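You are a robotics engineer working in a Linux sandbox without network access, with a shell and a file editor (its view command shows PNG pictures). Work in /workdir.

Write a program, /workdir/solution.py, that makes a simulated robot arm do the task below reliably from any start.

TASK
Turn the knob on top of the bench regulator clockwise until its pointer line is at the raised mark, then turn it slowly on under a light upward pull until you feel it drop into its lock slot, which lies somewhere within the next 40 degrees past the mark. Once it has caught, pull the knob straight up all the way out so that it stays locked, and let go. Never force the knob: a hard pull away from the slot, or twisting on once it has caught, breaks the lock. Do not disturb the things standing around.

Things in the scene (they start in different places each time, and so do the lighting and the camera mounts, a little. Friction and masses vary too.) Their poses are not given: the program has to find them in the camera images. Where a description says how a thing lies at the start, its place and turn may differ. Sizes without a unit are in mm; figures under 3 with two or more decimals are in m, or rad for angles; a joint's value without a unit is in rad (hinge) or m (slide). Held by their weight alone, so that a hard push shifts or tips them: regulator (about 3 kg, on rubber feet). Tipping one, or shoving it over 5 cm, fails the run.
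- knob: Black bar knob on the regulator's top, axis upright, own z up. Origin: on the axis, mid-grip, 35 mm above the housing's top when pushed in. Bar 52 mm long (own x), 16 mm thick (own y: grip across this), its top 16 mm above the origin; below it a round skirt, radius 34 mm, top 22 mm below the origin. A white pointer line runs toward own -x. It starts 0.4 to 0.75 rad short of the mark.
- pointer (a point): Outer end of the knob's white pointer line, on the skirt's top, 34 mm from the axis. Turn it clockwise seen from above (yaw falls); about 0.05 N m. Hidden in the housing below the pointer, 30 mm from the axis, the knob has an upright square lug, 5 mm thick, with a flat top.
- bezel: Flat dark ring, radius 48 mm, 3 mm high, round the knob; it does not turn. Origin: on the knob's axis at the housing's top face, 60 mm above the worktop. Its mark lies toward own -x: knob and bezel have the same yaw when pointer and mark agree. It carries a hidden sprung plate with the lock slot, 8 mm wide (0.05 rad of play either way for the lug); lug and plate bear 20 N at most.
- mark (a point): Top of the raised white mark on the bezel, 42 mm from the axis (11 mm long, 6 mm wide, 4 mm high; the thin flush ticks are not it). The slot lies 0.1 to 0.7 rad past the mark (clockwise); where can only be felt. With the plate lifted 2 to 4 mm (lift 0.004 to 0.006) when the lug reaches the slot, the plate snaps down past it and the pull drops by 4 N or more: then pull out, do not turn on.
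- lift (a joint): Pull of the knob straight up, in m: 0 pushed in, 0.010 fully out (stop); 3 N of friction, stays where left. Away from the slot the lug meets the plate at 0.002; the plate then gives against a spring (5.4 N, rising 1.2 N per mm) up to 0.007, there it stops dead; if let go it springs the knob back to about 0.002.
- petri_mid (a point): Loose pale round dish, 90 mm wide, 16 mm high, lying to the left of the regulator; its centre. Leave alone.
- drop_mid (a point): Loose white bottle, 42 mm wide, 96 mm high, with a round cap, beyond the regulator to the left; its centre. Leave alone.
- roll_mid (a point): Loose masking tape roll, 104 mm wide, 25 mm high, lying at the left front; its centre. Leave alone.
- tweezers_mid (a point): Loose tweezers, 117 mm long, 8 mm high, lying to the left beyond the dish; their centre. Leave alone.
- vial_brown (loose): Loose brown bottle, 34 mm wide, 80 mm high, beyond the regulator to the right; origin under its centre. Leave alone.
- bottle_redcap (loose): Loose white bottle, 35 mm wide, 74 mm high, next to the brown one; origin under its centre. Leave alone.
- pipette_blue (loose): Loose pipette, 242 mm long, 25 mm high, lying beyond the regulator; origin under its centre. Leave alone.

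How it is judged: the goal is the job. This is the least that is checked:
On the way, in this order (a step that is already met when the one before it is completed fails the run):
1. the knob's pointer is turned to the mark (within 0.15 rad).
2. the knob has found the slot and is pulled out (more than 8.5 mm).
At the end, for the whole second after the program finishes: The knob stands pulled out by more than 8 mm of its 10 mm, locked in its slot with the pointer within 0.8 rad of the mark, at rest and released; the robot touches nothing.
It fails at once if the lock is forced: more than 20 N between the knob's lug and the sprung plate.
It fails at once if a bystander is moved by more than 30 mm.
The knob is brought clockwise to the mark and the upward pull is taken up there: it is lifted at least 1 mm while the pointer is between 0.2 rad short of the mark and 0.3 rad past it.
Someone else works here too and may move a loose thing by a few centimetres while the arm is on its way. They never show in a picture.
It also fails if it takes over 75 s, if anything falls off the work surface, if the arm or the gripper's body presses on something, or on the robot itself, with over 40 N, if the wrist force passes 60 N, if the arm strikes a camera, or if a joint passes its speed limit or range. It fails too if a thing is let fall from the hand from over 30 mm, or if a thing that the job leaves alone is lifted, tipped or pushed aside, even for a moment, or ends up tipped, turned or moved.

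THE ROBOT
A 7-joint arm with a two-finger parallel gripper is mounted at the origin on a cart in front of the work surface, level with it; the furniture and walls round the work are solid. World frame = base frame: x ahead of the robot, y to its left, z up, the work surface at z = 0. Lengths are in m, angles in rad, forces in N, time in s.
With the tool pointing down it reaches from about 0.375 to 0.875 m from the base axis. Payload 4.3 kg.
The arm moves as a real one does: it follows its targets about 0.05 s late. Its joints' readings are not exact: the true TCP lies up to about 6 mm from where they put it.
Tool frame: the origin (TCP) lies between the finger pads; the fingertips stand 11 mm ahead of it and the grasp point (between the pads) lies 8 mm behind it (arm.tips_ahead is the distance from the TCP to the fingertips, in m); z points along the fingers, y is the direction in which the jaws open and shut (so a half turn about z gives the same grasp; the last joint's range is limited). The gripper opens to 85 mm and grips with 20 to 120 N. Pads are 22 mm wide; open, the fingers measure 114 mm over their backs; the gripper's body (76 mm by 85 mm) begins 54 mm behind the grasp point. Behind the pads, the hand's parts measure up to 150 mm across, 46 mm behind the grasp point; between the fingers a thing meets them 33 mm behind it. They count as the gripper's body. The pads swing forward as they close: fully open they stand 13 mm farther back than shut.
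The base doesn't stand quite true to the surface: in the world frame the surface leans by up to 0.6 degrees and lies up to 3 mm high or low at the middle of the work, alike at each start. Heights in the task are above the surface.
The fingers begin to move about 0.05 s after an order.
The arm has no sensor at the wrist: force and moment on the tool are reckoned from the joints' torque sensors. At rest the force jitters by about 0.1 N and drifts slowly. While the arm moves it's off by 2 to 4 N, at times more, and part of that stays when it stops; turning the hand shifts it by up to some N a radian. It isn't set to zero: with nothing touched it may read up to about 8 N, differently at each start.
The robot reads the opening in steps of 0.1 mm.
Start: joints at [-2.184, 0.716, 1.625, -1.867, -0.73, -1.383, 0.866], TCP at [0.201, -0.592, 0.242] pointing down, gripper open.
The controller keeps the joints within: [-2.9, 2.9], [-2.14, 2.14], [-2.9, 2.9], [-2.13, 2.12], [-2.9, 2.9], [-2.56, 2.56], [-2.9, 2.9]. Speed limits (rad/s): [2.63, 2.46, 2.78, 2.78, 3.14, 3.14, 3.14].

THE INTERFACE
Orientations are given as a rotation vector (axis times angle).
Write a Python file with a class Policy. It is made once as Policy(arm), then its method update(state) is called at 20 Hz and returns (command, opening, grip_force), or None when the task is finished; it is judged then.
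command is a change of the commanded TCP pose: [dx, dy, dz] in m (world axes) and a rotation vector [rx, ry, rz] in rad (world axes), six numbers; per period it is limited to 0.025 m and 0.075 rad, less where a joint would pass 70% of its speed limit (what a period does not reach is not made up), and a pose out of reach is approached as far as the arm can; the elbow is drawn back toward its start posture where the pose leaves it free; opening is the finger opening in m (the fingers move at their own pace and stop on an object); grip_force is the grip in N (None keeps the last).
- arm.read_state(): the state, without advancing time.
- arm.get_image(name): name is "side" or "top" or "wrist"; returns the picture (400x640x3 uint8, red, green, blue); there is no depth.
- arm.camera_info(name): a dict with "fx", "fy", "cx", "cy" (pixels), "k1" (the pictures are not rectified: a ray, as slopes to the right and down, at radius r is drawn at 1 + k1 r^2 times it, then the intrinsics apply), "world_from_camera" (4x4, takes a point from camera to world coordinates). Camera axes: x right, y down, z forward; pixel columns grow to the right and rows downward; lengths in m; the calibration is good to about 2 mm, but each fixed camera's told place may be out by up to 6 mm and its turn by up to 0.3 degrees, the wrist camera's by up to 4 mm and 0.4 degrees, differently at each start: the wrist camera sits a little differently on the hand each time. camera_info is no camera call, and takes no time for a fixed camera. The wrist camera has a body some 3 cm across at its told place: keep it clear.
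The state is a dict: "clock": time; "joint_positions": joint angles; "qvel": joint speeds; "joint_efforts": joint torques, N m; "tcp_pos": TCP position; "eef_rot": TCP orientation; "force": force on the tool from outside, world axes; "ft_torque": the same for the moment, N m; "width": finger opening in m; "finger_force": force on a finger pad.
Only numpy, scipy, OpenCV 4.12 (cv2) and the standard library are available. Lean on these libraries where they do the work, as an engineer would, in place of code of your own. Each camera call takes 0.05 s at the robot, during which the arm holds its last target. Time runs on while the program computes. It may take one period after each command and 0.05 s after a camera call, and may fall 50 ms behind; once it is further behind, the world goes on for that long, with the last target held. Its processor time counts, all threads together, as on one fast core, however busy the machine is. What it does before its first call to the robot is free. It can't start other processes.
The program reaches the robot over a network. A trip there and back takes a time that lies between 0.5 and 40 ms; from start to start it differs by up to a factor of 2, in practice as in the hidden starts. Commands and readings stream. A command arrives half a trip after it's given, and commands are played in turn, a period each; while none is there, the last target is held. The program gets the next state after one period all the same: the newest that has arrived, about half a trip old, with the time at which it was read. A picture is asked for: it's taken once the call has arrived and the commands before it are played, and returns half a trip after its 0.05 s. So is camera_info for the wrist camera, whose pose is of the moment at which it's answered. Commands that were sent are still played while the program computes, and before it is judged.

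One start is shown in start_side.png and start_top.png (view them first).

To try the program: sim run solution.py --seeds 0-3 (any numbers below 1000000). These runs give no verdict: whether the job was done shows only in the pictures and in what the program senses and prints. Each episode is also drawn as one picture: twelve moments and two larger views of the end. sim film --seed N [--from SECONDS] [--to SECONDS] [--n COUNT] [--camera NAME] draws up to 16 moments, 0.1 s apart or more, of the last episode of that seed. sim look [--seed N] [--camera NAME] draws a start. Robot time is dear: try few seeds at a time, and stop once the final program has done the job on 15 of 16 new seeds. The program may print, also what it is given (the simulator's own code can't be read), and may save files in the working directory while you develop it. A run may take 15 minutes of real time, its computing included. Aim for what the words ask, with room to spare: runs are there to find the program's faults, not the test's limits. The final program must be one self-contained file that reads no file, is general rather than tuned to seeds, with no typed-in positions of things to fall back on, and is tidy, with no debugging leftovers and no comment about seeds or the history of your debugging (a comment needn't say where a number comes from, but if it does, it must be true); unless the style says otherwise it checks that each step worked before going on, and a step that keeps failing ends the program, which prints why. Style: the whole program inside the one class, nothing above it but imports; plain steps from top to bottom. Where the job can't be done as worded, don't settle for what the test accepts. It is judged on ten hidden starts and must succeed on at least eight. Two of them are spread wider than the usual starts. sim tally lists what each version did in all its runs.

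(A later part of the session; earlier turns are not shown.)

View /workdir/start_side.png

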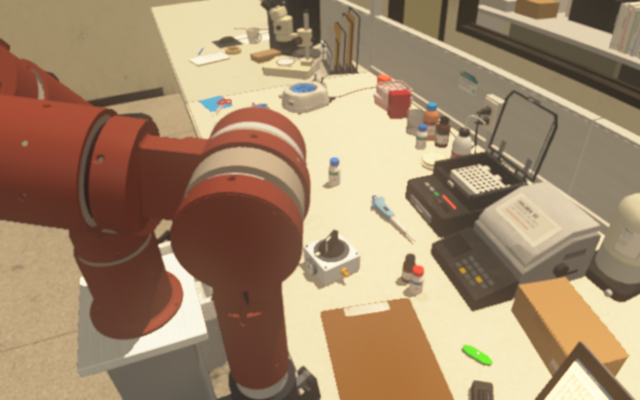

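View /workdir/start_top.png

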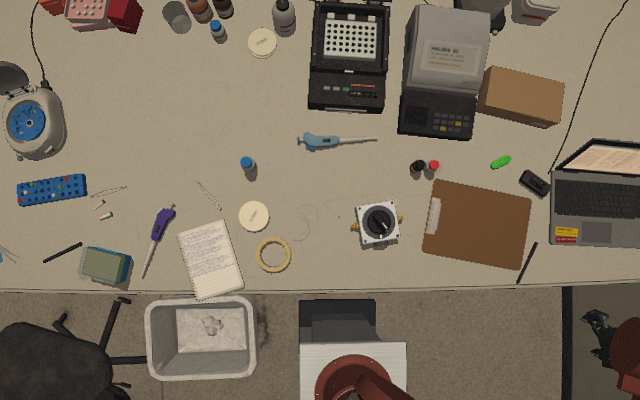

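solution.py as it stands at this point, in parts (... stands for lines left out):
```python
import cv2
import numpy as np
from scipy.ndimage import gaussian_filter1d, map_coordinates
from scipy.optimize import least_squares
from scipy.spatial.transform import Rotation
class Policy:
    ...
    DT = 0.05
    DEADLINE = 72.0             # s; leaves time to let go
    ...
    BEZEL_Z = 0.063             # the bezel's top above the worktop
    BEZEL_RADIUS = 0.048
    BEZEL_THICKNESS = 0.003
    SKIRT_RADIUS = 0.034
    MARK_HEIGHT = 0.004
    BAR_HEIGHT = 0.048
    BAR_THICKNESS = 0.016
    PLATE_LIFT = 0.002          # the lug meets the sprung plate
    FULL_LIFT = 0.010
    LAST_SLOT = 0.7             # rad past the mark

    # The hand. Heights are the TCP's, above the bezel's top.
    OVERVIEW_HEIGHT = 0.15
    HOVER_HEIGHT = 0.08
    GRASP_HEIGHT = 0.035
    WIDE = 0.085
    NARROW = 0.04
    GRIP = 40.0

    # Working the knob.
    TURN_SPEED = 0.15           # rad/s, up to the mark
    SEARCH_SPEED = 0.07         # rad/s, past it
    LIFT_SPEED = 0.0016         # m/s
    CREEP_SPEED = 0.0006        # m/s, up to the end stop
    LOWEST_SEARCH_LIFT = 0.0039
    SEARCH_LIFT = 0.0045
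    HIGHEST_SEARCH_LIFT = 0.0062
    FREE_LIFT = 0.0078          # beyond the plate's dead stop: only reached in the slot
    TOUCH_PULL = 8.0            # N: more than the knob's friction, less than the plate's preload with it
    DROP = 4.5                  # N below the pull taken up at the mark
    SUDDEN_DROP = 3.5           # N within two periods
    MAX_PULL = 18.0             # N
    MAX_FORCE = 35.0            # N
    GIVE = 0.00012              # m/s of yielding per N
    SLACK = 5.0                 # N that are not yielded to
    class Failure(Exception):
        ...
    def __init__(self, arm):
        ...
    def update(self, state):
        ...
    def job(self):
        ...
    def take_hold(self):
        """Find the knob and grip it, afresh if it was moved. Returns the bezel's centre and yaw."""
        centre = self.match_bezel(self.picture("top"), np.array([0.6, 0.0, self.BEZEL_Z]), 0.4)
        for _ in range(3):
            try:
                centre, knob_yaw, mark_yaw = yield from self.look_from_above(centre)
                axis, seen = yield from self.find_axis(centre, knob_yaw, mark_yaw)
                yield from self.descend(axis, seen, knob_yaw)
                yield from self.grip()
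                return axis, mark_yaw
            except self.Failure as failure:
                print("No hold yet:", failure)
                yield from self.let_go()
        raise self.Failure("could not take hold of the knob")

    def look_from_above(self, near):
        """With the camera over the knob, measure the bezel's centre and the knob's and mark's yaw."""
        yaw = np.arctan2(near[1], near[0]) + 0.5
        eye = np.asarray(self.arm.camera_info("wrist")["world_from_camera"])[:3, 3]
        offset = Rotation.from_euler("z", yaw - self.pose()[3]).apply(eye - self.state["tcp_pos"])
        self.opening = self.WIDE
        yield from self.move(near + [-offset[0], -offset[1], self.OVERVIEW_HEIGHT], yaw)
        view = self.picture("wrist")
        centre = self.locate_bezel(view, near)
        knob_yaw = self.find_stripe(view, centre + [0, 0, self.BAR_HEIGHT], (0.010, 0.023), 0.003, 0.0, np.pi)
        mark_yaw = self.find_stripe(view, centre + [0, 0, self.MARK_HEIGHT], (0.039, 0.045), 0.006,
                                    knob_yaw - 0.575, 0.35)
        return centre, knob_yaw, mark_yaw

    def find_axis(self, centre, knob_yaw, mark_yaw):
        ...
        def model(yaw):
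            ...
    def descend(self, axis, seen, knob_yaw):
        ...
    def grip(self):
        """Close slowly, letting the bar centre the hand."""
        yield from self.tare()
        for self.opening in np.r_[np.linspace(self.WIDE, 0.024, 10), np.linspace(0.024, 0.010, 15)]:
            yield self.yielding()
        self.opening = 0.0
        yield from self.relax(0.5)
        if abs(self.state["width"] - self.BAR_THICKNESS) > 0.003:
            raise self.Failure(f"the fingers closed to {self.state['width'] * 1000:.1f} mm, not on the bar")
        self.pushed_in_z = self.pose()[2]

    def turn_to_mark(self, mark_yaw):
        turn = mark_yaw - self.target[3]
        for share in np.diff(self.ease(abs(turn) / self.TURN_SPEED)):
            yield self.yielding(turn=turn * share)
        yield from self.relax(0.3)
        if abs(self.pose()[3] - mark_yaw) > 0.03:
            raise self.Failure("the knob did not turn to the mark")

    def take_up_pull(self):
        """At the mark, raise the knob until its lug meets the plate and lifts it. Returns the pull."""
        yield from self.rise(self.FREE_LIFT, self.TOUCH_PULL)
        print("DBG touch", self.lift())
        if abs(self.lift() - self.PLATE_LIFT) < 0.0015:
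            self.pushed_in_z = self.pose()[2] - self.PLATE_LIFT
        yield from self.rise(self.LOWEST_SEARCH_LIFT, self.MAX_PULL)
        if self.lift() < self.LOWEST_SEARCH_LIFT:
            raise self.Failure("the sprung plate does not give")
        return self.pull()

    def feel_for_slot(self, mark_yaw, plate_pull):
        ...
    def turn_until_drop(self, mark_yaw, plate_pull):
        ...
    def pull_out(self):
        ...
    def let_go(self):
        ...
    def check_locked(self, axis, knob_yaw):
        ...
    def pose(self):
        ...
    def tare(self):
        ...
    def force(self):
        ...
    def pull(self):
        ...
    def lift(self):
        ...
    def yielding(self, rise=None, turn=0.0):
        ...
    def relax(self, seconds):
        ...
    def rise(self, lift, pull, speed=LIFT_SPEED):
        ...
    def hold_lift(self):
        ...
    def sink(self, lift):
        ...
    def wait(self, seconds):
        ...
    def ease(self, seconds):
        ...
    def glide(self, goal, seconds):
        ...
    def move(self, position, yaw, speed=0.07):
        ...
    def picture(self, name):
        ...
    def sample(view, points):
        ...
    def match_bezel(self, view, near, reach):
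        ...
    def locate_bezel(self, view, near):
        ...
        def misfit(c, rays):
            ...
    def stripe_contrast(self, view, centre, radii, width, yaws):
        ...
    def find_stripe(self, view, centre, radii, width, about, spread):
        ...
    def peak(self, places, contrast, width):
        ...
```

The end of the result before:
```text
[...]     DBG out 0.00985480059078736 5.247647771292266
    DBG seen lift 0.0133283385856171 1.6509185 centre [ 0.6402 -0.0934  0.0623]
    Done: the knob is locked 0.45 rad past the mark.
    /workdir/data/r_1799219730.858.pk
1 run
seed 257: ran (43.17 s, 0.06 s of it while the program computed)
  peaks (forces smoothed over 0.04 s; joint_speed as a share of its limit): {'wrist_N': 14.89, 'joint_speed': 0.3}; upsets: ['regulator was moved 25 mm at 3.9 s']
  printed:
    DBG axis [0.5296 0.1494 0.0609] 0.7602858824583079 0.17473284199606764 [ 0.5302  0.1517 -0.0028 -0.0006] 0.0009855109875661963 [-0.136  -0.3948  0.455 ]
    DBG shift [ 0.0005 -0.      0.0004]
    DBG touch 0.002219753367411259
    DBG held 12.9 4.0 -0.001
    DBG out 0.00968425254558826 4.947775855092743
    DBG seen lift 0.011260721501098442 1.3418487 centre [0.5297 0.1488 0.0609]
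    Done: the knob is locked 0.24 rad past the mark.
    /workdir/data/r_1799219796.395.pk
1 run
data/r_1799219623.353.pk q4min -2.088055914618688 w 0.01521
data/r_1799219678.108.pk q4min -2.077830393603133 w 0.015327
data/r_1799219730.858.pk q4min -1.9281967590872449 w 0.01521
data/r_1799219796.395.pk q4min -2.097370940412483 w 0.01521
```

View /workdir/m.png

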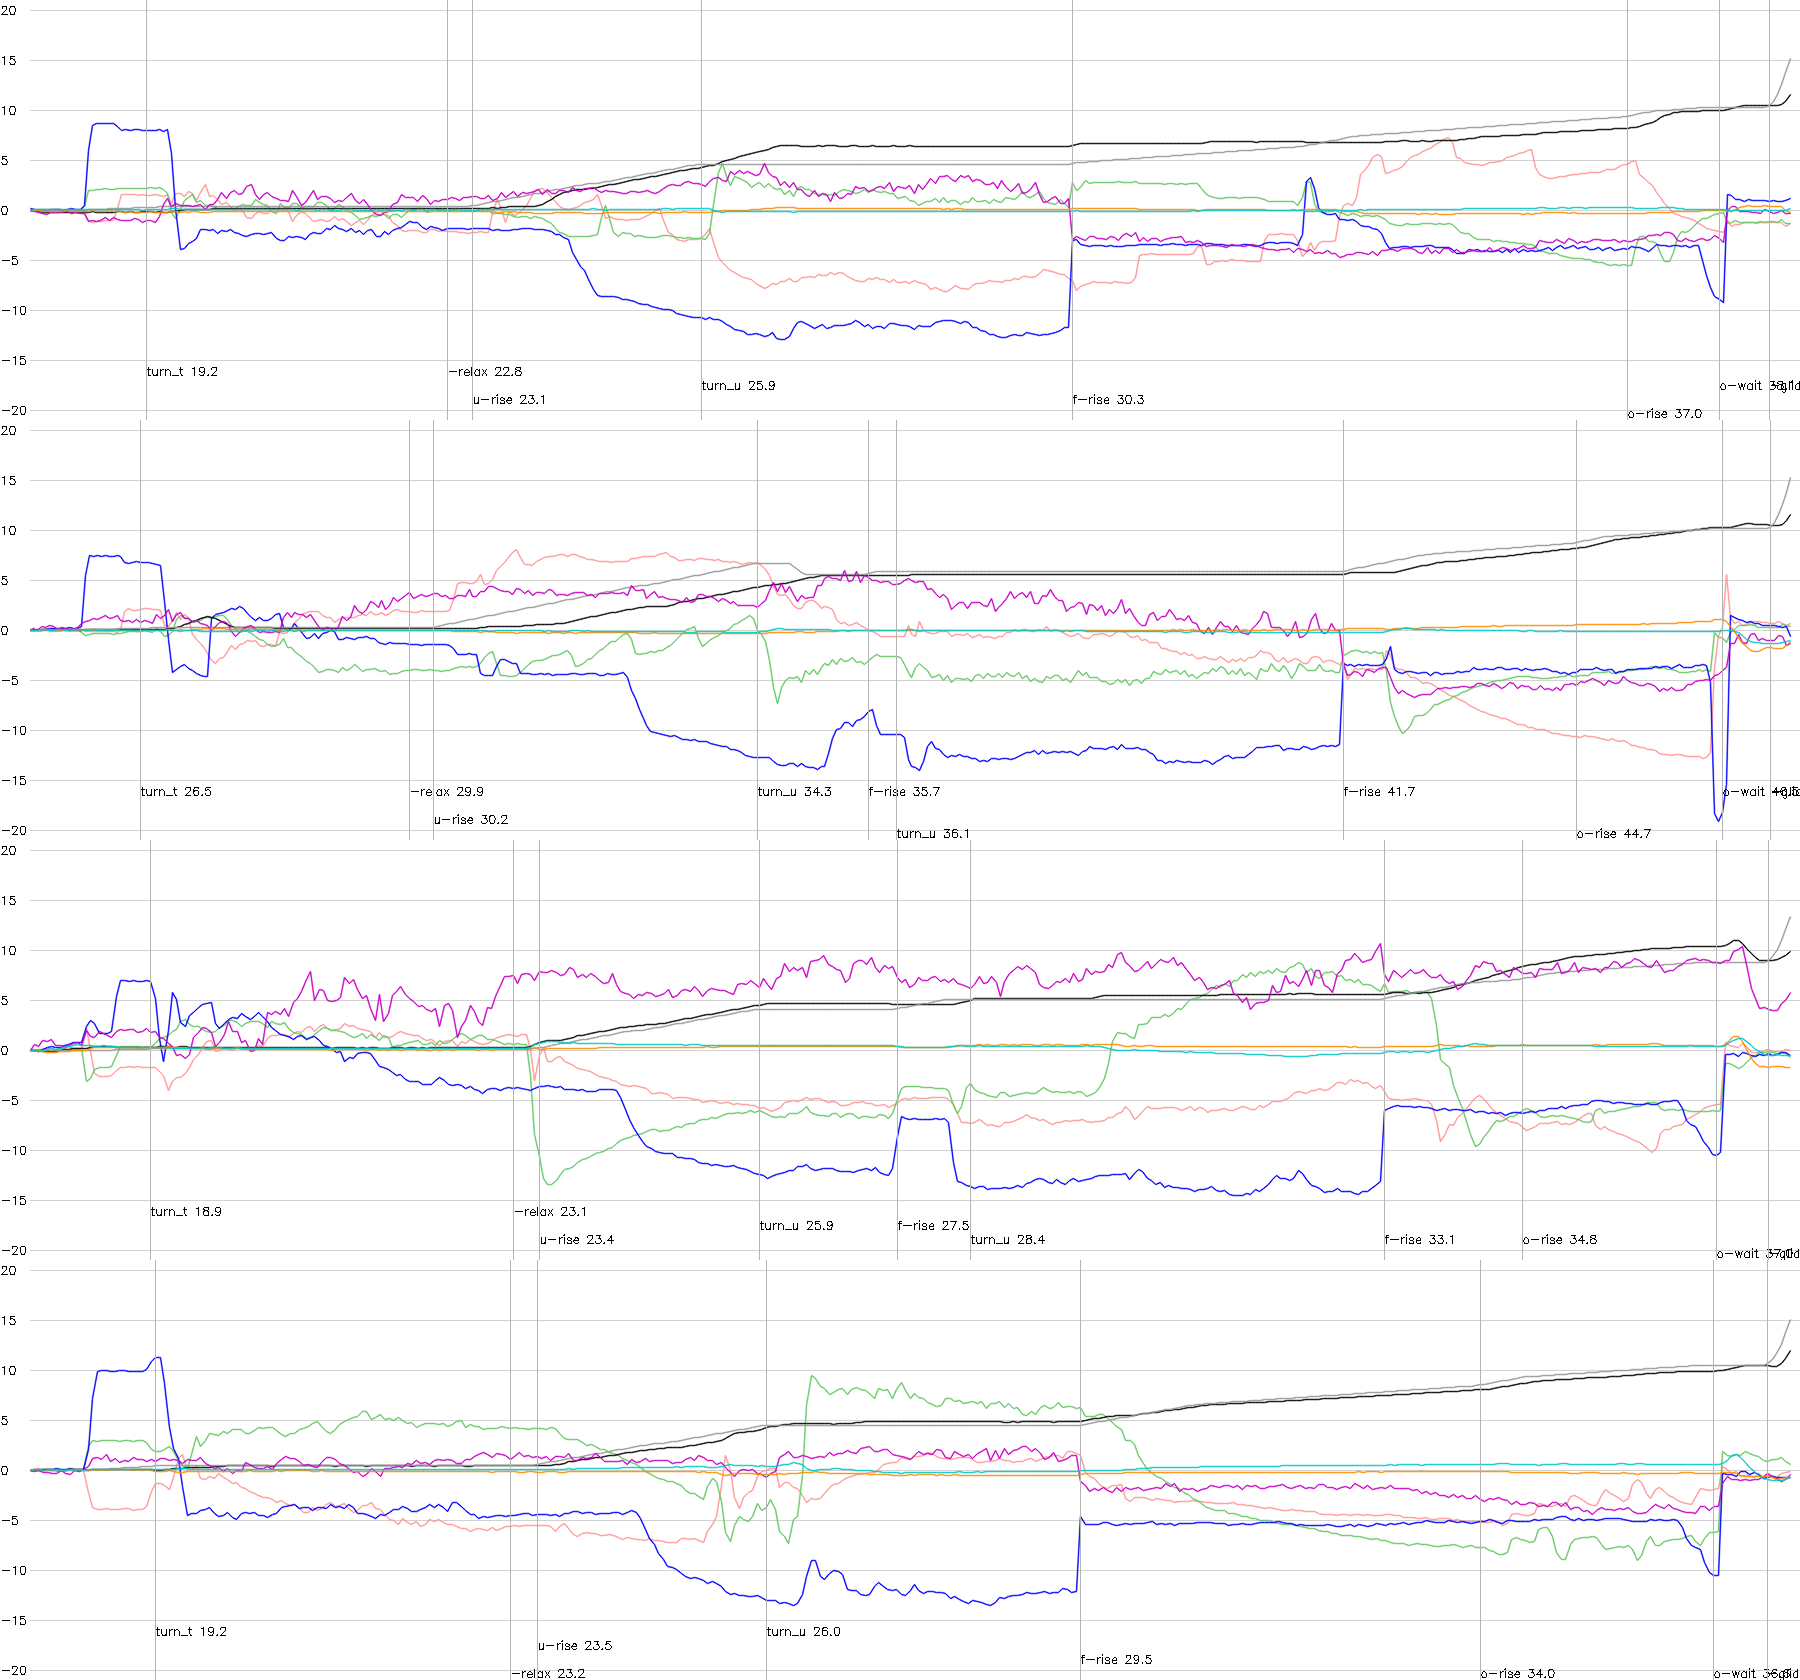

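```bash
cd /workdir; python3 - <<'E'
import re
s=open('solution.py').read()
s=''.join(l for l in s.splitlines(True) if 'DBG' not in l)
def rep(a,b):
    global s
    assert s.count(a)==1,a
    s=s.replace(a,b)
rep("self.PLATE_LIFT) < 0.0015","self.PLATE_LIFT) < 0.0008")
rep("knob_yaw - 0.575, 0.35)","knob_yaw - self.MEAN_START, 0.4)")
rep("    LAST_SLOT = 0.7 ","    MEAN_START = 0.575          # rad short of the mark: the middle of the pointer's starting range\n    LAST_SLOT = 0.7 ")
rep('''        centre = self.match_bezel(self.picture("top"), np.array([0.6, 0.0, self.BEZEL_Z]), 0.4)
''','''        centre = self.match_bezel(self.picture("top"), np.array([self.MID_REACH, 0.0, self.BEZEL_Z]), 0.4)
''')
rep("    OVERVIEW_HEIGHT = 0.15\n","    MID_REACH = 0.625           # the top picture is searched round this distance ahead of the base\n    OVERVIEW_HEIGHT = 0.15\n")
rep('''        for self.opening in np.r_[np.linspace(self.WIDE, 0.024, 10), np.linspace(0.024, 0.010, 15)]:
''','''        for opening in np.r_[np.linspace(self.WIDE, 0.024, 10), np.linspace(0.024, 0.010, 15)]:
            self.opening = opening
''')
rep("    LOWEST_SEARCH_LIFT = 0.0039\n","    LOWEST_SEARCH_LIFT = 0.0039  # the lifts between which the slot is felt for\n")
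rep('''    def turn_to_mark(self, mark_yaw):
''','''    def turn_to_mark(self, mark_yaw):
        """The jaws square the bar to the hand, so the hand's yaw is the knob's."""
''')
rep("""Returns the bezel's centre and yaw.""","""Returns the bezel's centre and the mark's yaw.""")
rep("# m/s, up to the end stop","# m/s, where a hard stop may come")
rep("N: more than the knob's friction, less than the plate's preload with it","N: the lug has met the plate")
open('solution.py','w').write(s)
E
cat > t7.py <<'E'
import cv2,numpy as np,pickle,glob
from solution import Policy
p=Policy.__new__(Policy); ims=[]; done=set()
for f in sorted(glob.glob('data/r_*'))[3:]:
    pics=pickle.load(open(f,'rb'))[1]
    c0=p.match_bezel((pics[0][1]+np.float32(8),pics[0][2]),np.array([.625,0,.063]),.4)
    if tuple(c0.round(2)) in done: continue
    done.add(tuple(c0.round(2)))
    v=(pics[1][1]+np.float32(8),pics[1][2]); c=p.locate_bezel(v,c0)
    k=p.find_stripe(v,c+[0,0,.048],(.01,.023),.003,0,np.pi); m=p.find_stripe(v,c+[0,0,.004],(.039,.045),.006,k-.575,.4)
    print(round(k-m,2),p.stripe_contrast(v,c+[0,0,.004],(.039,.045),.006,np.array([m])).round(2),end='; ')
    s=np.linspace(.06,-.06,301); X,Y=np.meshgrid(s,s,indexing='ij')
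    G=c+np.dstack([X*np.cos(m)-Y*np.sin(m),X*np.sin(m)+Y*np.cos(m),X*0+.004])
    t=cv2.cvtColor(np.uint8(np.clip(p.sample(v,G)*1.2,0,255)),cv2.COLOR_GRAY2BGR); t[150:,150]=(0,0,255); ims.append(t)
while len(ims)%6: ims.append(ims[0]*0)
cv2.imwrite('m2.png',np.vstack([np.hstack(ims[i:i+6]) for i in range(0,len(ims),6)]))
E
python3 t7.py; echo; cat solution.py
```

View /workdir/m2.png

```text
0.5 [0.59]; 0.64 [0.83]; 0.56 [0.74]; 0.69 [0.76]; 0.61 [0.71]; 0.53 [0.94]; 0.48 [0.93]; 0.53 [0.82]; 0.5 [0.81]; 0.63 [0.73]; 0.59 [0.75]; 
import cv2
import numpy as np
from scipy.ndimage import gaussian_filter1d, map_coordinates
from scipy.optimize import least_squares
from scipy.spatial.transform import Rotation


class Policy:
    """Turns the regulator's knob to its mark, feels for the lock slot and pulls the knob out.

    The steps are generators that yield one change of the hand's target per period, as
    (dx, dy, dz, dyaw); the hand points down throughout. Start reading at job().
    """

    DT = 0.05
    DEADLINE = 72.0             # s; leaves time to let go

    # The regulator. Heights are above the bezel's top, with the knob pushed in.
    BEZEL_Z = 0.063             # the bezel's top above the worktop
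    BEZEL_RADIUS = 0.048
    BEZEL_THICKNESS = 0.003
    SKIRT_RADIUS = 0.034
    MARK_HEIGHT = 0.004
    BAR_HEIGHT = 0.048
    BAR_THICKNESS = 0.016
    PLATE_LIFT = 0.002          # the lug meets the sprung plate
    FULL_LIFT = 0.010
    MEAN_START = 0.575          # rad short of the mark: the middle of the pointer's starting range
    LAST_SLOT = 0.7             # rad past the mark

    # The hand. Heights are the TCP's, above the bezel's top.
    MID_REACH = 0.625           # the top picture is searched round this distance ahead of the base
    OVERVIEW_HEIGHT = 0.15
    HOVER_HEIGHT = 0.08
    GRASP_HEIGHT = 0.035
    WIDE = 0.085
    NARROW = 0.04
    GRIP = 40.0

    # Working the knob.
    TURN_SPEED = 0.15           # rad/s, up to the mark
    SEARCH_SPEED = 0.07         # rad/s, past it
    LIFT_SPEED = 0.0016         # m/s
    CREEP_SPEED = 0.0006        # m/s, where a hard stop may come
    LOWEST_SEARCH_LIFT = 0.0039  # the lifts between which the slot is felt for
    SEARCH_LIFT = 0.0045
    HIGHEST_SEARCH_LIFT = 0.0062
    FREE_LIFT = 0.0078          # beyond the plate's dead stop: only reached in the slot
    TOUCH_PULL = 8.0            # N: the lug has met the plate
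    DROP = 4.5                  # N below the pull taken up at the mark
    SUDDEN_DROP = 3.5           # N within two periods
    MAX_PULL = 18.0             # N
    MAX_FORCE = 35.0            # N
    GIVE = 0.00012              # m/s of yielding per N
    SLACK = 5.0                 # N that are not yielded to

    class Failure(Exception):
        """A step did not work."""

    def __init__(self, arm):
        self.arm = arm
        self.state = arm.read_state()
        self.target = self.pose()
        self.opening = self.WIDE
        self.zero_force = np.zeros(3)   # the force read with nothing touched, at zero_yaw
        self.zero_yaw = 0.0
        self.zero_slope = np.zeros(3)   # its change per rad of yaw
        self.pushed_in_z = 0.0          # the TCP's height when it holds the knob pushed in
        self.steps = self.job()

    def update(self, state):
        self.state = state
        change = next(self.steps, None)
        if change is None:
            return None
        self.target = self.target + change
        return np.r_[change[:3], 0.0, 0.0, change[3]], self.opening, self.GRIP

    # ------------------------------------------------------------------ the job

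    def job(self):
        try:
            axis, mark_yaw = yield from self.take_hold()
            yield from self.turn_to_mark(mark_yaw)
            plate_pull = yield from self.take_up_pull()
            yield from self.feel_for_slot(mark_yaw, plate_pull)
            yield from self.pull_out()
            locked_yaw = self.pose()[3]
            yield from self.let_go()
            if self.state["clock"] < self.DEADLINE - 3:
                yield from self.check_locked(axis, locked_yaw)
            print(f"Done: the knob is locked {mark_yaw - locked_yaw:.2f} rad past the mark.")
        except self.Failure as failure:
            print("Giving up:", failure)
            yield from self.let_go()

    def take_hold(self):
        """Find the knob and grip it, afresh if it was moved. Returns the bezel's centre and the mark's yaw."""
        centre = self.match_bezel(self.picture("top"), np.array([self.MID_REACH, 0.0, self.BEZEL_Z]), 0.4)
        for _ in range(3):
            try:
                centre, knob_yaw, mark_yaw = yield from self.look_from_above(centre)
                axis, seen = yield from self.find_axis(centre, knob_yaw, mark_yaw)
                yield from self.descend(axis, seen, knob_yaw)
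                yield from self.grip()
                return axis, mark_yaw
            except self.Failure as failure:
                print("No hold yet:", failure)
                yield from self.let_go()
        raise self.Failure("could not take hold of the knob")

    def look_from_above(self, near):
        """With the camera over the knob, measure the bezel's centre and the knob's and mark's yaw."""
        yaw = np.arctan2(near[1], near[0]) + 0.5
        eye = np.asarray(self.arm.camera_info("wrist")["world_from_camera"])[:3, 3]
        offset = Rotation.from_euler("z", yaw - self.pose()[3]).apply(eye - self.state["tcp_pos"])
        self.opening = self.WIDE
        yield from self.move(near + [-offset[0], -offset[1], self.OVERVIEW_HEIGHT], yaw)
        view = self.picture("wrist")
        centre = self.locate_bezel(view, near)
        knob_yaw = self.find_stripe(view, centre + [0, 0, self.BAR_HEIGHT], (0.010, 0.023), 0.003, 0.0, np.pi)
        mark_yaw = self.find_stripe(view, centre + [0, 0, self.MARK_HEIGHT], (0.039, 0.045), 0.006,
                                    knob_yaw - self.MEAN_START, 0.4)
        return centre, knob_yaw, mark_yaw

    def find_axis(self, centre, knob_yaw, mark_yaw):
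        """Look at the bezel from both ends of the coming turn.

        The camera's mounting error turns with the hand while the knob stays put, which tells
        the two apart. The sweep also shows how the force reading shifts with the hand's yaw.
        Returns the true centre, and the centre as seen with the hand at knob_yaw.
        """
        overview_yaw = self.pose()[3]
        end_yaw = mark_yaw - self.LAST_SLOT
        hover = centre + [0, 0, self.HOVER_HEIGHT]
        yield from self.move(hover, end_yaw)
        seen_at_end = self.locate_bezel(self.picture("wrist"), centre)
        if np.linalg.norm((seen_at_end - centre)[:2]) > 0.013:
            raise self.Failure("the regulator was moved between the pictures")
        yaws, forces = [], []
        for change in self.move(hover, knob_yaw):
            yaws.append(self.pose()[3])
            forces.append(self.state["force"])
            yield change
        seen = self.locate_bezel(self.picture("wrist"), centre)
        self.zero_slope = np.polyfit(yaws, forces, 1)[0]

        def model(yaw):
            return np.c_[np.eye(2), Rotation.from_euler("z", yaw).as_matrix()[:2, :2]]

        solution = np.linalg.solve(np.r_[model(end_yaw), model(knob_yaw)], np.r_[seen_at_end[:2], seen[:2]])
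        misfit = np.linalg.norm(model(overview_yaw) @ solution - centre[:2])
        if misfit > 0.005 or np.linalg.norm(solution[2:]) > 0.012:
            raise self.Failure("the regulator was moved between the pictures")
        return np.r_[solution[:2], seen[2]], seen

    def descend(self, axis, seen, knob_yaw):
        """Lower the open fingers either side of the bar, and check that it is still there."""
        yield from self.tare()
        for change in self.move(axis + [0, 0, self.GRASP_HEIGHT - 0.004], knob_yaw + 0.15, speed=0.03):
            if np.linalg.norm(self.force()) > 15:
                raise self.Failure("the fingers met something on the way down")
            yield change
        shift = self.locate_bezel(self.picture("wrist"), seen) - seen
        if np.linalg.norm(shift[:2]) > 0.005:
            raise self.Failure("the regulator was moved during the descent")
        # The joints stick when they reverse, so arrive the way the work goes on: up and clockwise.
        yield from self.glide(np.r_[axis + [0, 0, self.GRASP_HEIGHT], knob_yaw], 1.3)

    def grip(self):
        """Close slowly, letting the bar centre the hand."""
        yield from self.tare()
        for opening in np.r_[np.linspace(self.WIDE, 0.024, 10), np.linspace(0.024, 0.010, 15)]:
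            self.opening = opening
            yield self.yielding()
        self.opening = 0.0
        yield from self.relax(0.5)
        if abs(self.state["width"] - self.BAR_THICKNESS) > 0.003:
            raise self.Failure(f"the fingers closed to {self.state['width'] * 1000:.1f} mm, not on the bar")
        self.pushed_in_z = self.pose()[2]

    def turn_to_mark(self, mark_yaw):
        """The jaws square the bar to the hand, so the hand's yaw is the knob's."""
        turn = mark_yaw - self.target[3]
        for share in np.diff(self.ease(abs(turn) / self.TURN_SPEED)):
            yield self.yielding(turn=turn * share)
        yield from self.relax(0.3)
        if abs(self.pose()[3] - mark_yaw) > 0.03:
            raise self.Failure("the knob did not turn to the mark")

    def take_up_pull(self):
        """At the mark, raise the knob until its lug meets the plate and lifts it. Returns the pull."""
        yield from self.rise(self.FREE_LIFT, self.TOUCH_PULL)
        if abs(self.lift() - self.PLATE_LIFT) < 0.0008:
            self.pushed_in_z = self.pose()[2] - self.PLATE_LIFT
        yield from self.rise(self.LOWEST_SEARCH_LIFT, self.MAX_PULL)
        if self.lift() < self.LOWEST_SEARCH_LIFT:
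            raise self.Failure("the sprung plate does not give")
        return self.pull()

    def feel_for_slot(self, mark_yaw, plate_pull):
        """Turn on under the pull until the lug is in the slot.

        The pull also drops when the hand sinks a hair and the knob's friction reverses. So
        each drop stops the turn, and only a knob that then rises freely counts as caught.
        """
        on_plate = max(plate_pull - 2.5, self.TOUCH_PULL)
        while self.lift() < self.FREE_LIFT:
            if self.lift() < self.HIGHEST_SEARCH_LIFT:
                yield from self.turn_until_drop(mark_yaw, plate_pull)
            elif self.pull() > on_plate:
                yield from self.sink(self.HIGHEST_SEARCH_LIFT - 0.0008)
            yield from self.rise(self.HIGHEST_SEARCH_LIFT, on_plate)
            yield from self.rise(self.FREE_LIFT, on_plate, self.CREEP_SPEED)

    def turn_until_drop(self, mark_yaw, plate_pull):
        """Turn slowly until the pull drops, suddenly or to a low level, or the lift gets too high."""
        pulls = [self.pull()]
        while (pulls[-1] > max(plate_pull - self.DROP, max(pulls[-3:]) - self.SUDDEN_DROP)
               and self.lift() < self.HIGHEST_SEARCH_LIFT):
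            if mark_yaw - self.pose()[3] > self.LAST_SLOT + 0.07:
                raise self.Failure("felt no slot past the mark")
            yield self.yielding(rise=self.hold_lift(), turn=-self.SEARCH_SPEED * self.DT)
            pulls.append(self.pull())

    def pull_out(self):
        """Raise the caught knob until its end stop is felt."""
        yield from self.rise(self.FULL_LIFT - 0.0015, self.MAX_PULL)
        sliding = np.clip(self.pull(), 3.0, 9.0)
        yield from self.rise(self.FULL_LIFT + 0.002, sliding + 3.5, self.CREEP_SPEED)
        if abs(self.lift() - self.FULL_LIFT) > 0.0015:
            raise self.Failure(f"the knob stopped at {self.lift() * 1000:.1f} mm, not at its end stop")

    def let_go(self):
        """Open the fingers and lift them clear of the knob."""
        if self.opening < self.NARROW:
            self.opening = self.NARROW
            yield from self.wait(0.6)
        clear = max(self.target[2], self.BEZEL_Z + self.HOVER_HEIGHT + self.FULL_LIFT)
        yield from self.glide(np.r_[self.target[:2], clear, self.target[3]], 1.5)

    def check_locked(self, axis, knob_yaw):
        """See from the side, by the pointer line's parallax, that the knob has stayed out."""
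        self.opening = self.WIDE
        yield from self.move(self.target[:3], knob_yaw + 1.2)
        view = self.picture("wrist")
        centre = self.locate_bezel(view, axis)
        lifts = np.arange(-0.005, 0.02, 0.0005)
        contrast = np.array([self.stripe_contrast(view, centre + [0, 0, self.BAR_HEIGHT + lift], (0.010, 0.023),
                                                  0.003, np.array([knob_yaw]))[0] for lift in lifts])
        lift = self.peak(lifts, contrast, 0.01)
        if lift < 0.006:
            raise self.Failure(f"the knob stands only {lift * 1000:.0f} mm out after letting go")

    # ------------------------------------------------------------------ feeling

    def pose(self):
        """The measured TCP as (x, y, z, yaw)."""
        x_axis = Rotation.from_rotvec(self.state["eef_rot"]).apply([1.0, 0.0, 0.0])
        return np.r_[self.state["tcp_pos"], np.arctan2(x_axis[1], x_axis[0])]

    def tare(self):
        readings = []
        for change in self.wait(0.3):
            readings.append(self.state["force"])
            yield change
        self.zero_force, self.zero_yaw = np.mean(readings, axis=0), self.pose()[3]

    def force(self):
        return self.state["force"] - self.zero_force - self.zero_slope * (self.pose()[3] - self.zero_yaw)

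    def pull(self):
        return -self.force()[2]

    def lift(self):
        return self.pose()[2] - self.pushed_in_z

    def yielding(self, rise=None, turn=0.0):
        """One period's change that gives way to the force on the hand; upward too, unless rise is set."""
        force = self.force()
        if np.linalg.norm(force) > self.MAX_FORCE:
            raise self.Failure("the force on the hand is too high")
        if self.state["clock"] > self.DEADLINE:
            raise self.Failure("out of time")
        give = self.GIVE * self.DT * (force - np.clip(force, -self.SLACK, self.SLACK))
        return np.r_[give[:2], max(give[2], 0.0) if rise is None else rise, turn]

    def relax(self, seconds):
        for _ in range(round(seconds / self.DT)):
            yield self.yielding()

    def rise(self, lift, pull, speed=LIFT_SPEED):
        """Raise the knob until the lift is reached, or the pull is and stays reached."""
        met = 0
        while self.lift() < lift and met < 2:
            met = met + 1 if self.pull() > pull else 0
            slack = self.pull() < 2.0
            yield self.yielding(rise=0.0 if met else self.DT * (self.LIFT_SPEED if slack else speed))

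    def hold_lift(self):
        """One period's rise that keeps the lift where the plate can snap down."""
        if self.lift() < self.LOWEST_SEARCH_LIFT:
            return self.CREEP_SPEED * self.DT
        if self.lift() > self.SEARCH_LIFT:
            # Take back any lead of the target, or sticking joints would catch up with it later.
            return -np.clip(self.target[2] - self.pose()[2], 0.0, 0.0003)
        return 0.0

    def sink(self, lift):
        while self.lift() > lift:
            yield self.yielding(rise=-self.LIFT_SPEED * self.DT)

    # ------------------------------------------------------------------ moving freely

    def wait(self, seconds):
        for _ in range(round(seconds / self.DT)):
            yield np.zeros(4)

    def ease(self, seconds):
        """The share of a move done after each period, starting and ending at rest."""
        t = np.linspace(0, 1, int(seconds / self.DT) + 2)
        return t * t * (3 - 2 * t)

    def glide(self, goal, seconds):
        """Go to a pose on an arc about the base, which keeps the elbow off its limit."""
        start, end = (np.r_[np.hypot(p[0], p[1]), np.arctan2(p[1], p[0]), p[2:]] for p in (self.target, goal))
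        radius, bearing, z, yaw = (start + (end - start) * self.ease(seconds)[:, None]).T
        yield from np.diff(np.c_[radius * np.cos(bearing), radius * np.sin(bearing), z, yaw], axis=0)

    def move(self, position, yaw, speed=0.07):
        """Go to a pose, settle, and make up for what the controller left out."""
        goal = np.r_[position, yaw]
        for _ in range(3):
            way = goal - self.target
            seconds = max(np.linalg.norm(way[:3]) / speed, abs(way[3]) / 0.6)
            yield from self.glide(goal, 0.4 + min(seconds, 5.0))
            yield from self.wait(0.6)
            error = goal - self.pose()
            if np.linalg.norm(error[:3]) < 0.004 and abs(error[3]) < 0.015:
                return
            self.target = self.pose()
        raise self.Failure("the arm did not reach its pose")

    # ------------------------------------------------------------------ seeing

    def picture(self, name):
        """A grey picture, kept above zero for the sake of logarithms, and its camera."""
        grey = cv2.cvtColor(self.arm.get_image(name), cv2.COLOR_RGB2GRAY) + np.float32(8)
        return grey, self.arm.camera_info(name)

    @staticmethod
    def sample(view, points):
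        """The picture's brightness at world points."""
        grey, camera = view
        pose = np.asarray(camera["world_from_camera"])
        local = (points - pose[:3, 3]) @ pose[:3, :3]
        slope = local[..., :2] / local[..., 2:]
        slope = slope * (1 + camera["k1"] * (slope ** 2).sum(-1, keepdims=True))
        pixel = [camera["cy"] + camera["fy"] * slope[..., 1], camera["cx"] + camera["fx"] * slope[..., 0]]
        return map_coordinates(grey, pixel, order=1, mode="nearest")

    def match_bezel(self, view, near, reach):
        """The rough centre of the black knob in its dark ring on the pale housing."""
        step, half = 0.002, 28
        span = np.arange(-reach - half * step, reach + half * step, step)
        grid = near + np.stack(np.meshgrid(span, span, [0.0], indexing="ij"), -1)[:, :, 0]
        r = step * np.hypot(*np.mgrid[-half:half + 1, -half:half + 1])
        template = np.log(np.select([r < self.SKIRT_RADIUS, r < self.BEZEL_RADIUS], [35, 75], 170))
        score = cv2.matchTemplate(np.log(self.sample(view, grid)), np.float32(template),
                                  cv2.TM_CCOEFF_NORMED, mask=np.float32(r < half * step))
        _, best, _, (column, row) = cv2.minMaxLoc(np.nan_to_num(score, posinf=0, neginf=0))
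        if best < 0.55:
            raise self.Failure("the regulator is not in the picture")
        return grid[row + half, column + half]

    def locate_bezel(self, view, near):
        """The centre of the bezel's top, from a circle of the known radius fitted to its rim."""
        centre = self.match_bezel(view, near, 0.08)
        eye = np.asarray(view[1]["world_from_camera"])[:3, 3]
        angle = np.linspace(0, 2 * np.pi, 180, endpoint=False)
        outward = np.c_[np.cos(angle), np.sin(angle), np.zeros_like(angle)]

        def misfit(c, rays):
            # Where the rim's side faces the camera, the outline is its lower edge.
            z = c[2] - self.BEZEL_THICKNESS * (outward @ (eye - c) > self.BEZEL_RADIUS)
            hits = eye + rays * ((z - eye[2]) / rays[:, 2])[:, None]
            return np.linalg.norm((hits - c)[:, :2], axis=1) - self.BEZEL_RADIUS

        for window in (0.006, 0.003, 0.002):
            r = self.BEZEL_RADIUS + np.arange(-window, window, 0.0001)
            profiles = self.sample(view, centre + outward[:, None] * r[:, None])
            rim = r[gaussian_filter1d(profiles, 5, axis=1, order=1).argmax(1)]
            rays = centre + outward * rim[:, None] - eye
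            fit = least_squares(misfit, centre, args=(rays,), loss="cauchy", f_scale=0.0003, x_scale=0.001)
            centre = fit.x
        if np.mean(abs(fit.fun) < 0.0006) < 0.5:
            raise self.Failure("the bezel's rim is not clear in the picture")
        return centre

    def stripe_contrast(self, view, centre, radii, width, yaws):
        """For each yaw, how much brighter than both its sides a radial stripe toward own -x is."""
        r = np.linspace(*radii, 12)[:, None]
        angle = yaws[:, None, None] + width * np.array([-0.25, 0.0, 0.25, -0.9, 0.9]) / r
        points = centre - np.stack([r * np.cos(angle), r * np.sin(angle), np.zeros_like(angle)], -1)
        shade = np.log(self.sample(view, points))
        return (shade[..., :3].mean(-1) - shade[..., 3:].max(-1)).mean(1)

    def find_stripe(self, view, centre, radii, width, about, spread):
        """The yaw of a white radial stripe, within spread of about."""
        yaws = about + np.arange(-spread, spread, 0.004)
        return self.peak(yaws, self.stripe_contrast(view, centre, radii, width, yaws), width / radii[0])

    def peak(self, places, contrast, width):
        """The middle of the highest peak of a stripe's contrast."""
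        best = contrast.argmax()
        if contrast[best] < 0.25:
            raise self.Failure("the pointer or the mark is not clear in the picture")
        weights = np.clip(contrast - contrast[best] / 2, 0, None) * (abs(places - places[best]) < width)
        return np.average(places, weights=weights)
```

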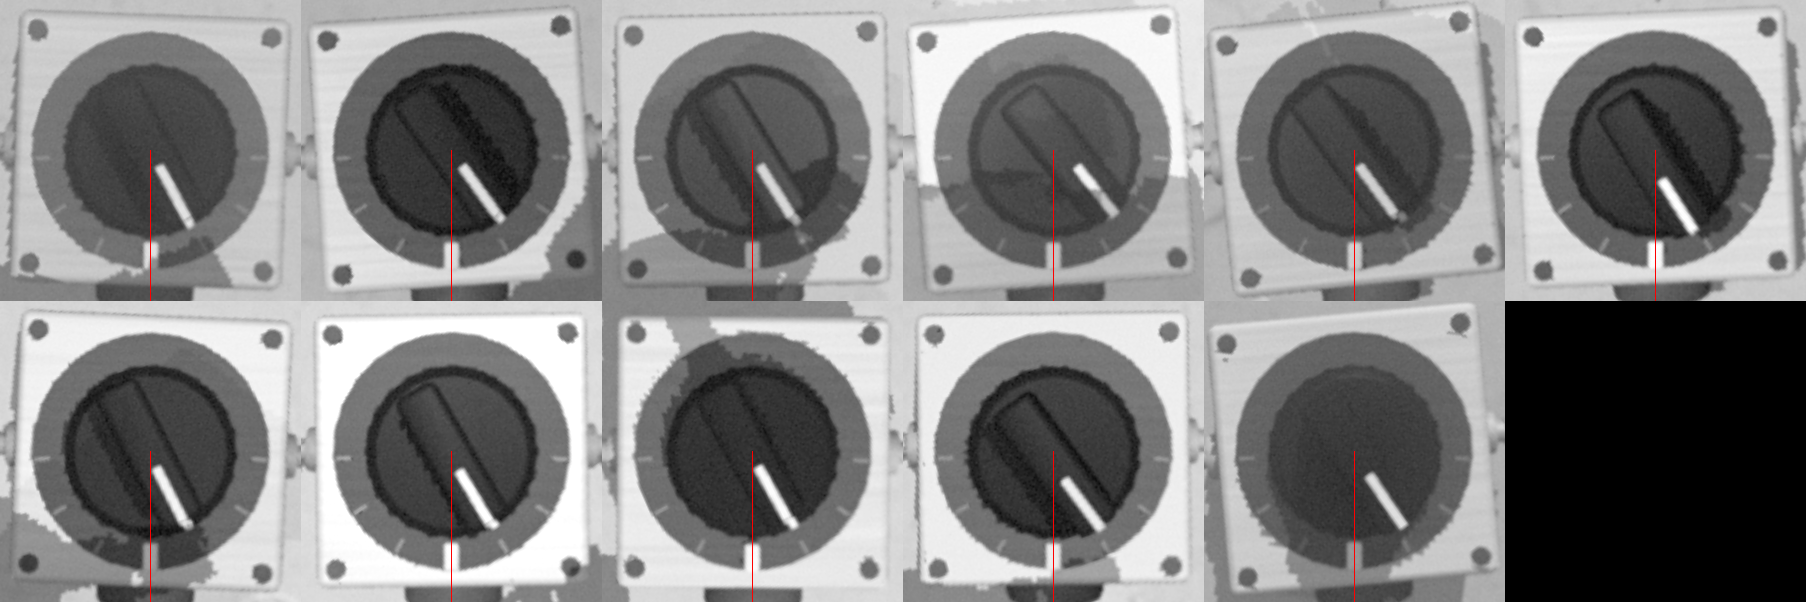

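```bash
cd /workdir; python3 - <<'E'
s=open('solution.py').read()
def rep(a,b):
    global s
    assert s.count(a)==1,a
    s=s.replace(a,b)
rep('''            yield from self.pull_out()
            locked_yaw = self.pose()[3]
''','''            yield from self.pull_out()
            locked_yaw = self.pose()[3]
            print(f"Pulled out {self.lift() * 1000:.1f} mm, {mark_yaw - locked_yaw:.2f} rad past the mark.")
''')
rep('''            print(f"Done: the knob is locked {mark_yaw - locked_yaw:.2f} rad past the mark.")
''','')
rep('''mm out after letting go")
''','''mm out after letting go")
        print(f"Locked: after letting go the camera sees the knob about {lift * 1000:.0f} mm out.")
''')
rep("on an arc about the base, which keeps the elbow off its limit.","on an arc about the base; a straight line could cut in past the elbow's limit.")
rep("    LOWEST_SEARCH_LIFT = 0.0039  # the lifts between which the slot is felt for\n","    LOWEST_SEARCH_LIFT = 0.0039\n")
open('solution.py','w').write(s)
E
sim run solution.py --seeds 1000-1007 | grep -v drawn
```

```text
seed 1000: ran (44.56 s, 0.07 s of it while the program computed)
  peaks (forces smoothed over 0.04 s; joint_speed as a share of its limit): {'wrist_N': 14.91, 'joint_speed': 0.42}; upsets: ['regulator was moved 30 mm at 3.8 s']
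  printed:
    Pulled out 9.6 mm, 0.16 rad past the mark.
    Locked: after letting go the camera sees the knob about 12 mm out.
seed 1001: ran (50.19 s, 0.06 s of it while the program computed)
  peaks (forces smoothed over 0.04 s; joint_speed as a share of its limit): {'wrist_N': 15.46, 'joint_speed': 0.44}; upsets: ['regulator was moved 31 mm at 6.8 s']
  printed:
    No hold yet: the regulator was moved between the pictures
    Pulled out 9.8 mm, 0.16 rad past the mark.
    Locked: after letting go the camera sees the knob about 11 mm out.
seed 1002: ran (44.93 s, 0.07 s of it while the program computed)
  peaks (forces smoothed over 0.04 s; joint_speed as a share of its limit): {'wrist_N': 14.4, 'joint_speed': 0.31}
  printed:
    Pulled out 9.6 mm, 0.37 rad past the mark.
    Locked: after letting go the camera sees the knob about 10 mm out.
seed 1003: ran (48.19 s, 0.06 s of it while the program computed)
  peaks (forces smoothed over 0.04 s; joint_speed as a share of its limit): {'wrist_N': 1.13, 'joint_speed': 0.43}; upsets: ['regulator was moved 34 mm at 3.9 s']
  printed:
    No hold yet: the bezel's rim is not clear in the picture
    No hold yet: the bezel's rim is not clear in the picture
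    No hold yet: the bezel's rim is not clear in the picture
    Giving up: could not take hold of the knob
seed 1004: ran (63.18 s)
  peaks (forces smoothed over 0.04 s; joint_speed as a share of its limit): {'wrist_N': 15.65, 'joint_speed': 0.32}; upsets: ['regulator was moved 32 mm at 4.3 s']
  printed:
    Pulled out 9.7 mm, 0.55 rad past the mark.
    Locked: after letting go the camera sees the knob about 10 mm out.
seed 1005: ran (47.93 s, 0.05 s of it while the program computed)
  peaks (forces smoothed over 0.04 s; joint_speed as a share of its limit): {'wrist_N': 14.73, 'joint_speed': 0.28}
  printed:
    Pulled out 9.5 mm, 0.63 rad past the mark.
    Locked: after letting go the camera sees the knob about 13 mm out.
seed 1006: ran (43.28 s)
  peaks (forces smoothed over 0.04 s; joint_speed as a share of its limit): {'wrist_N': 15.26, 'joint_speed': 0.33}; upsets: ['regulator was moved 27 mm at 4.7 s']
  printed:
    Pulled out 9.7 mm, 0.23 rad past the mark.
    Locked: after letting go the camera sees the knob about 12 mm out.
seed 1007: ran (46.93 s, 0.07 s of it while the program computed)
  peaks (forces smoothed over 0.04 s; joint_speed as a share of its limit): {'wrist_N': 15.29, 'joint_speed': 0.24}; upsets: ['regulator was moved 19 mm at 4.0 s']
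  printed:
    Pulled out 9.6 mm, 0.57 rad past the mark.
    Locked: after letting go the camera sees the knob about 12 mm out.
8 run
```

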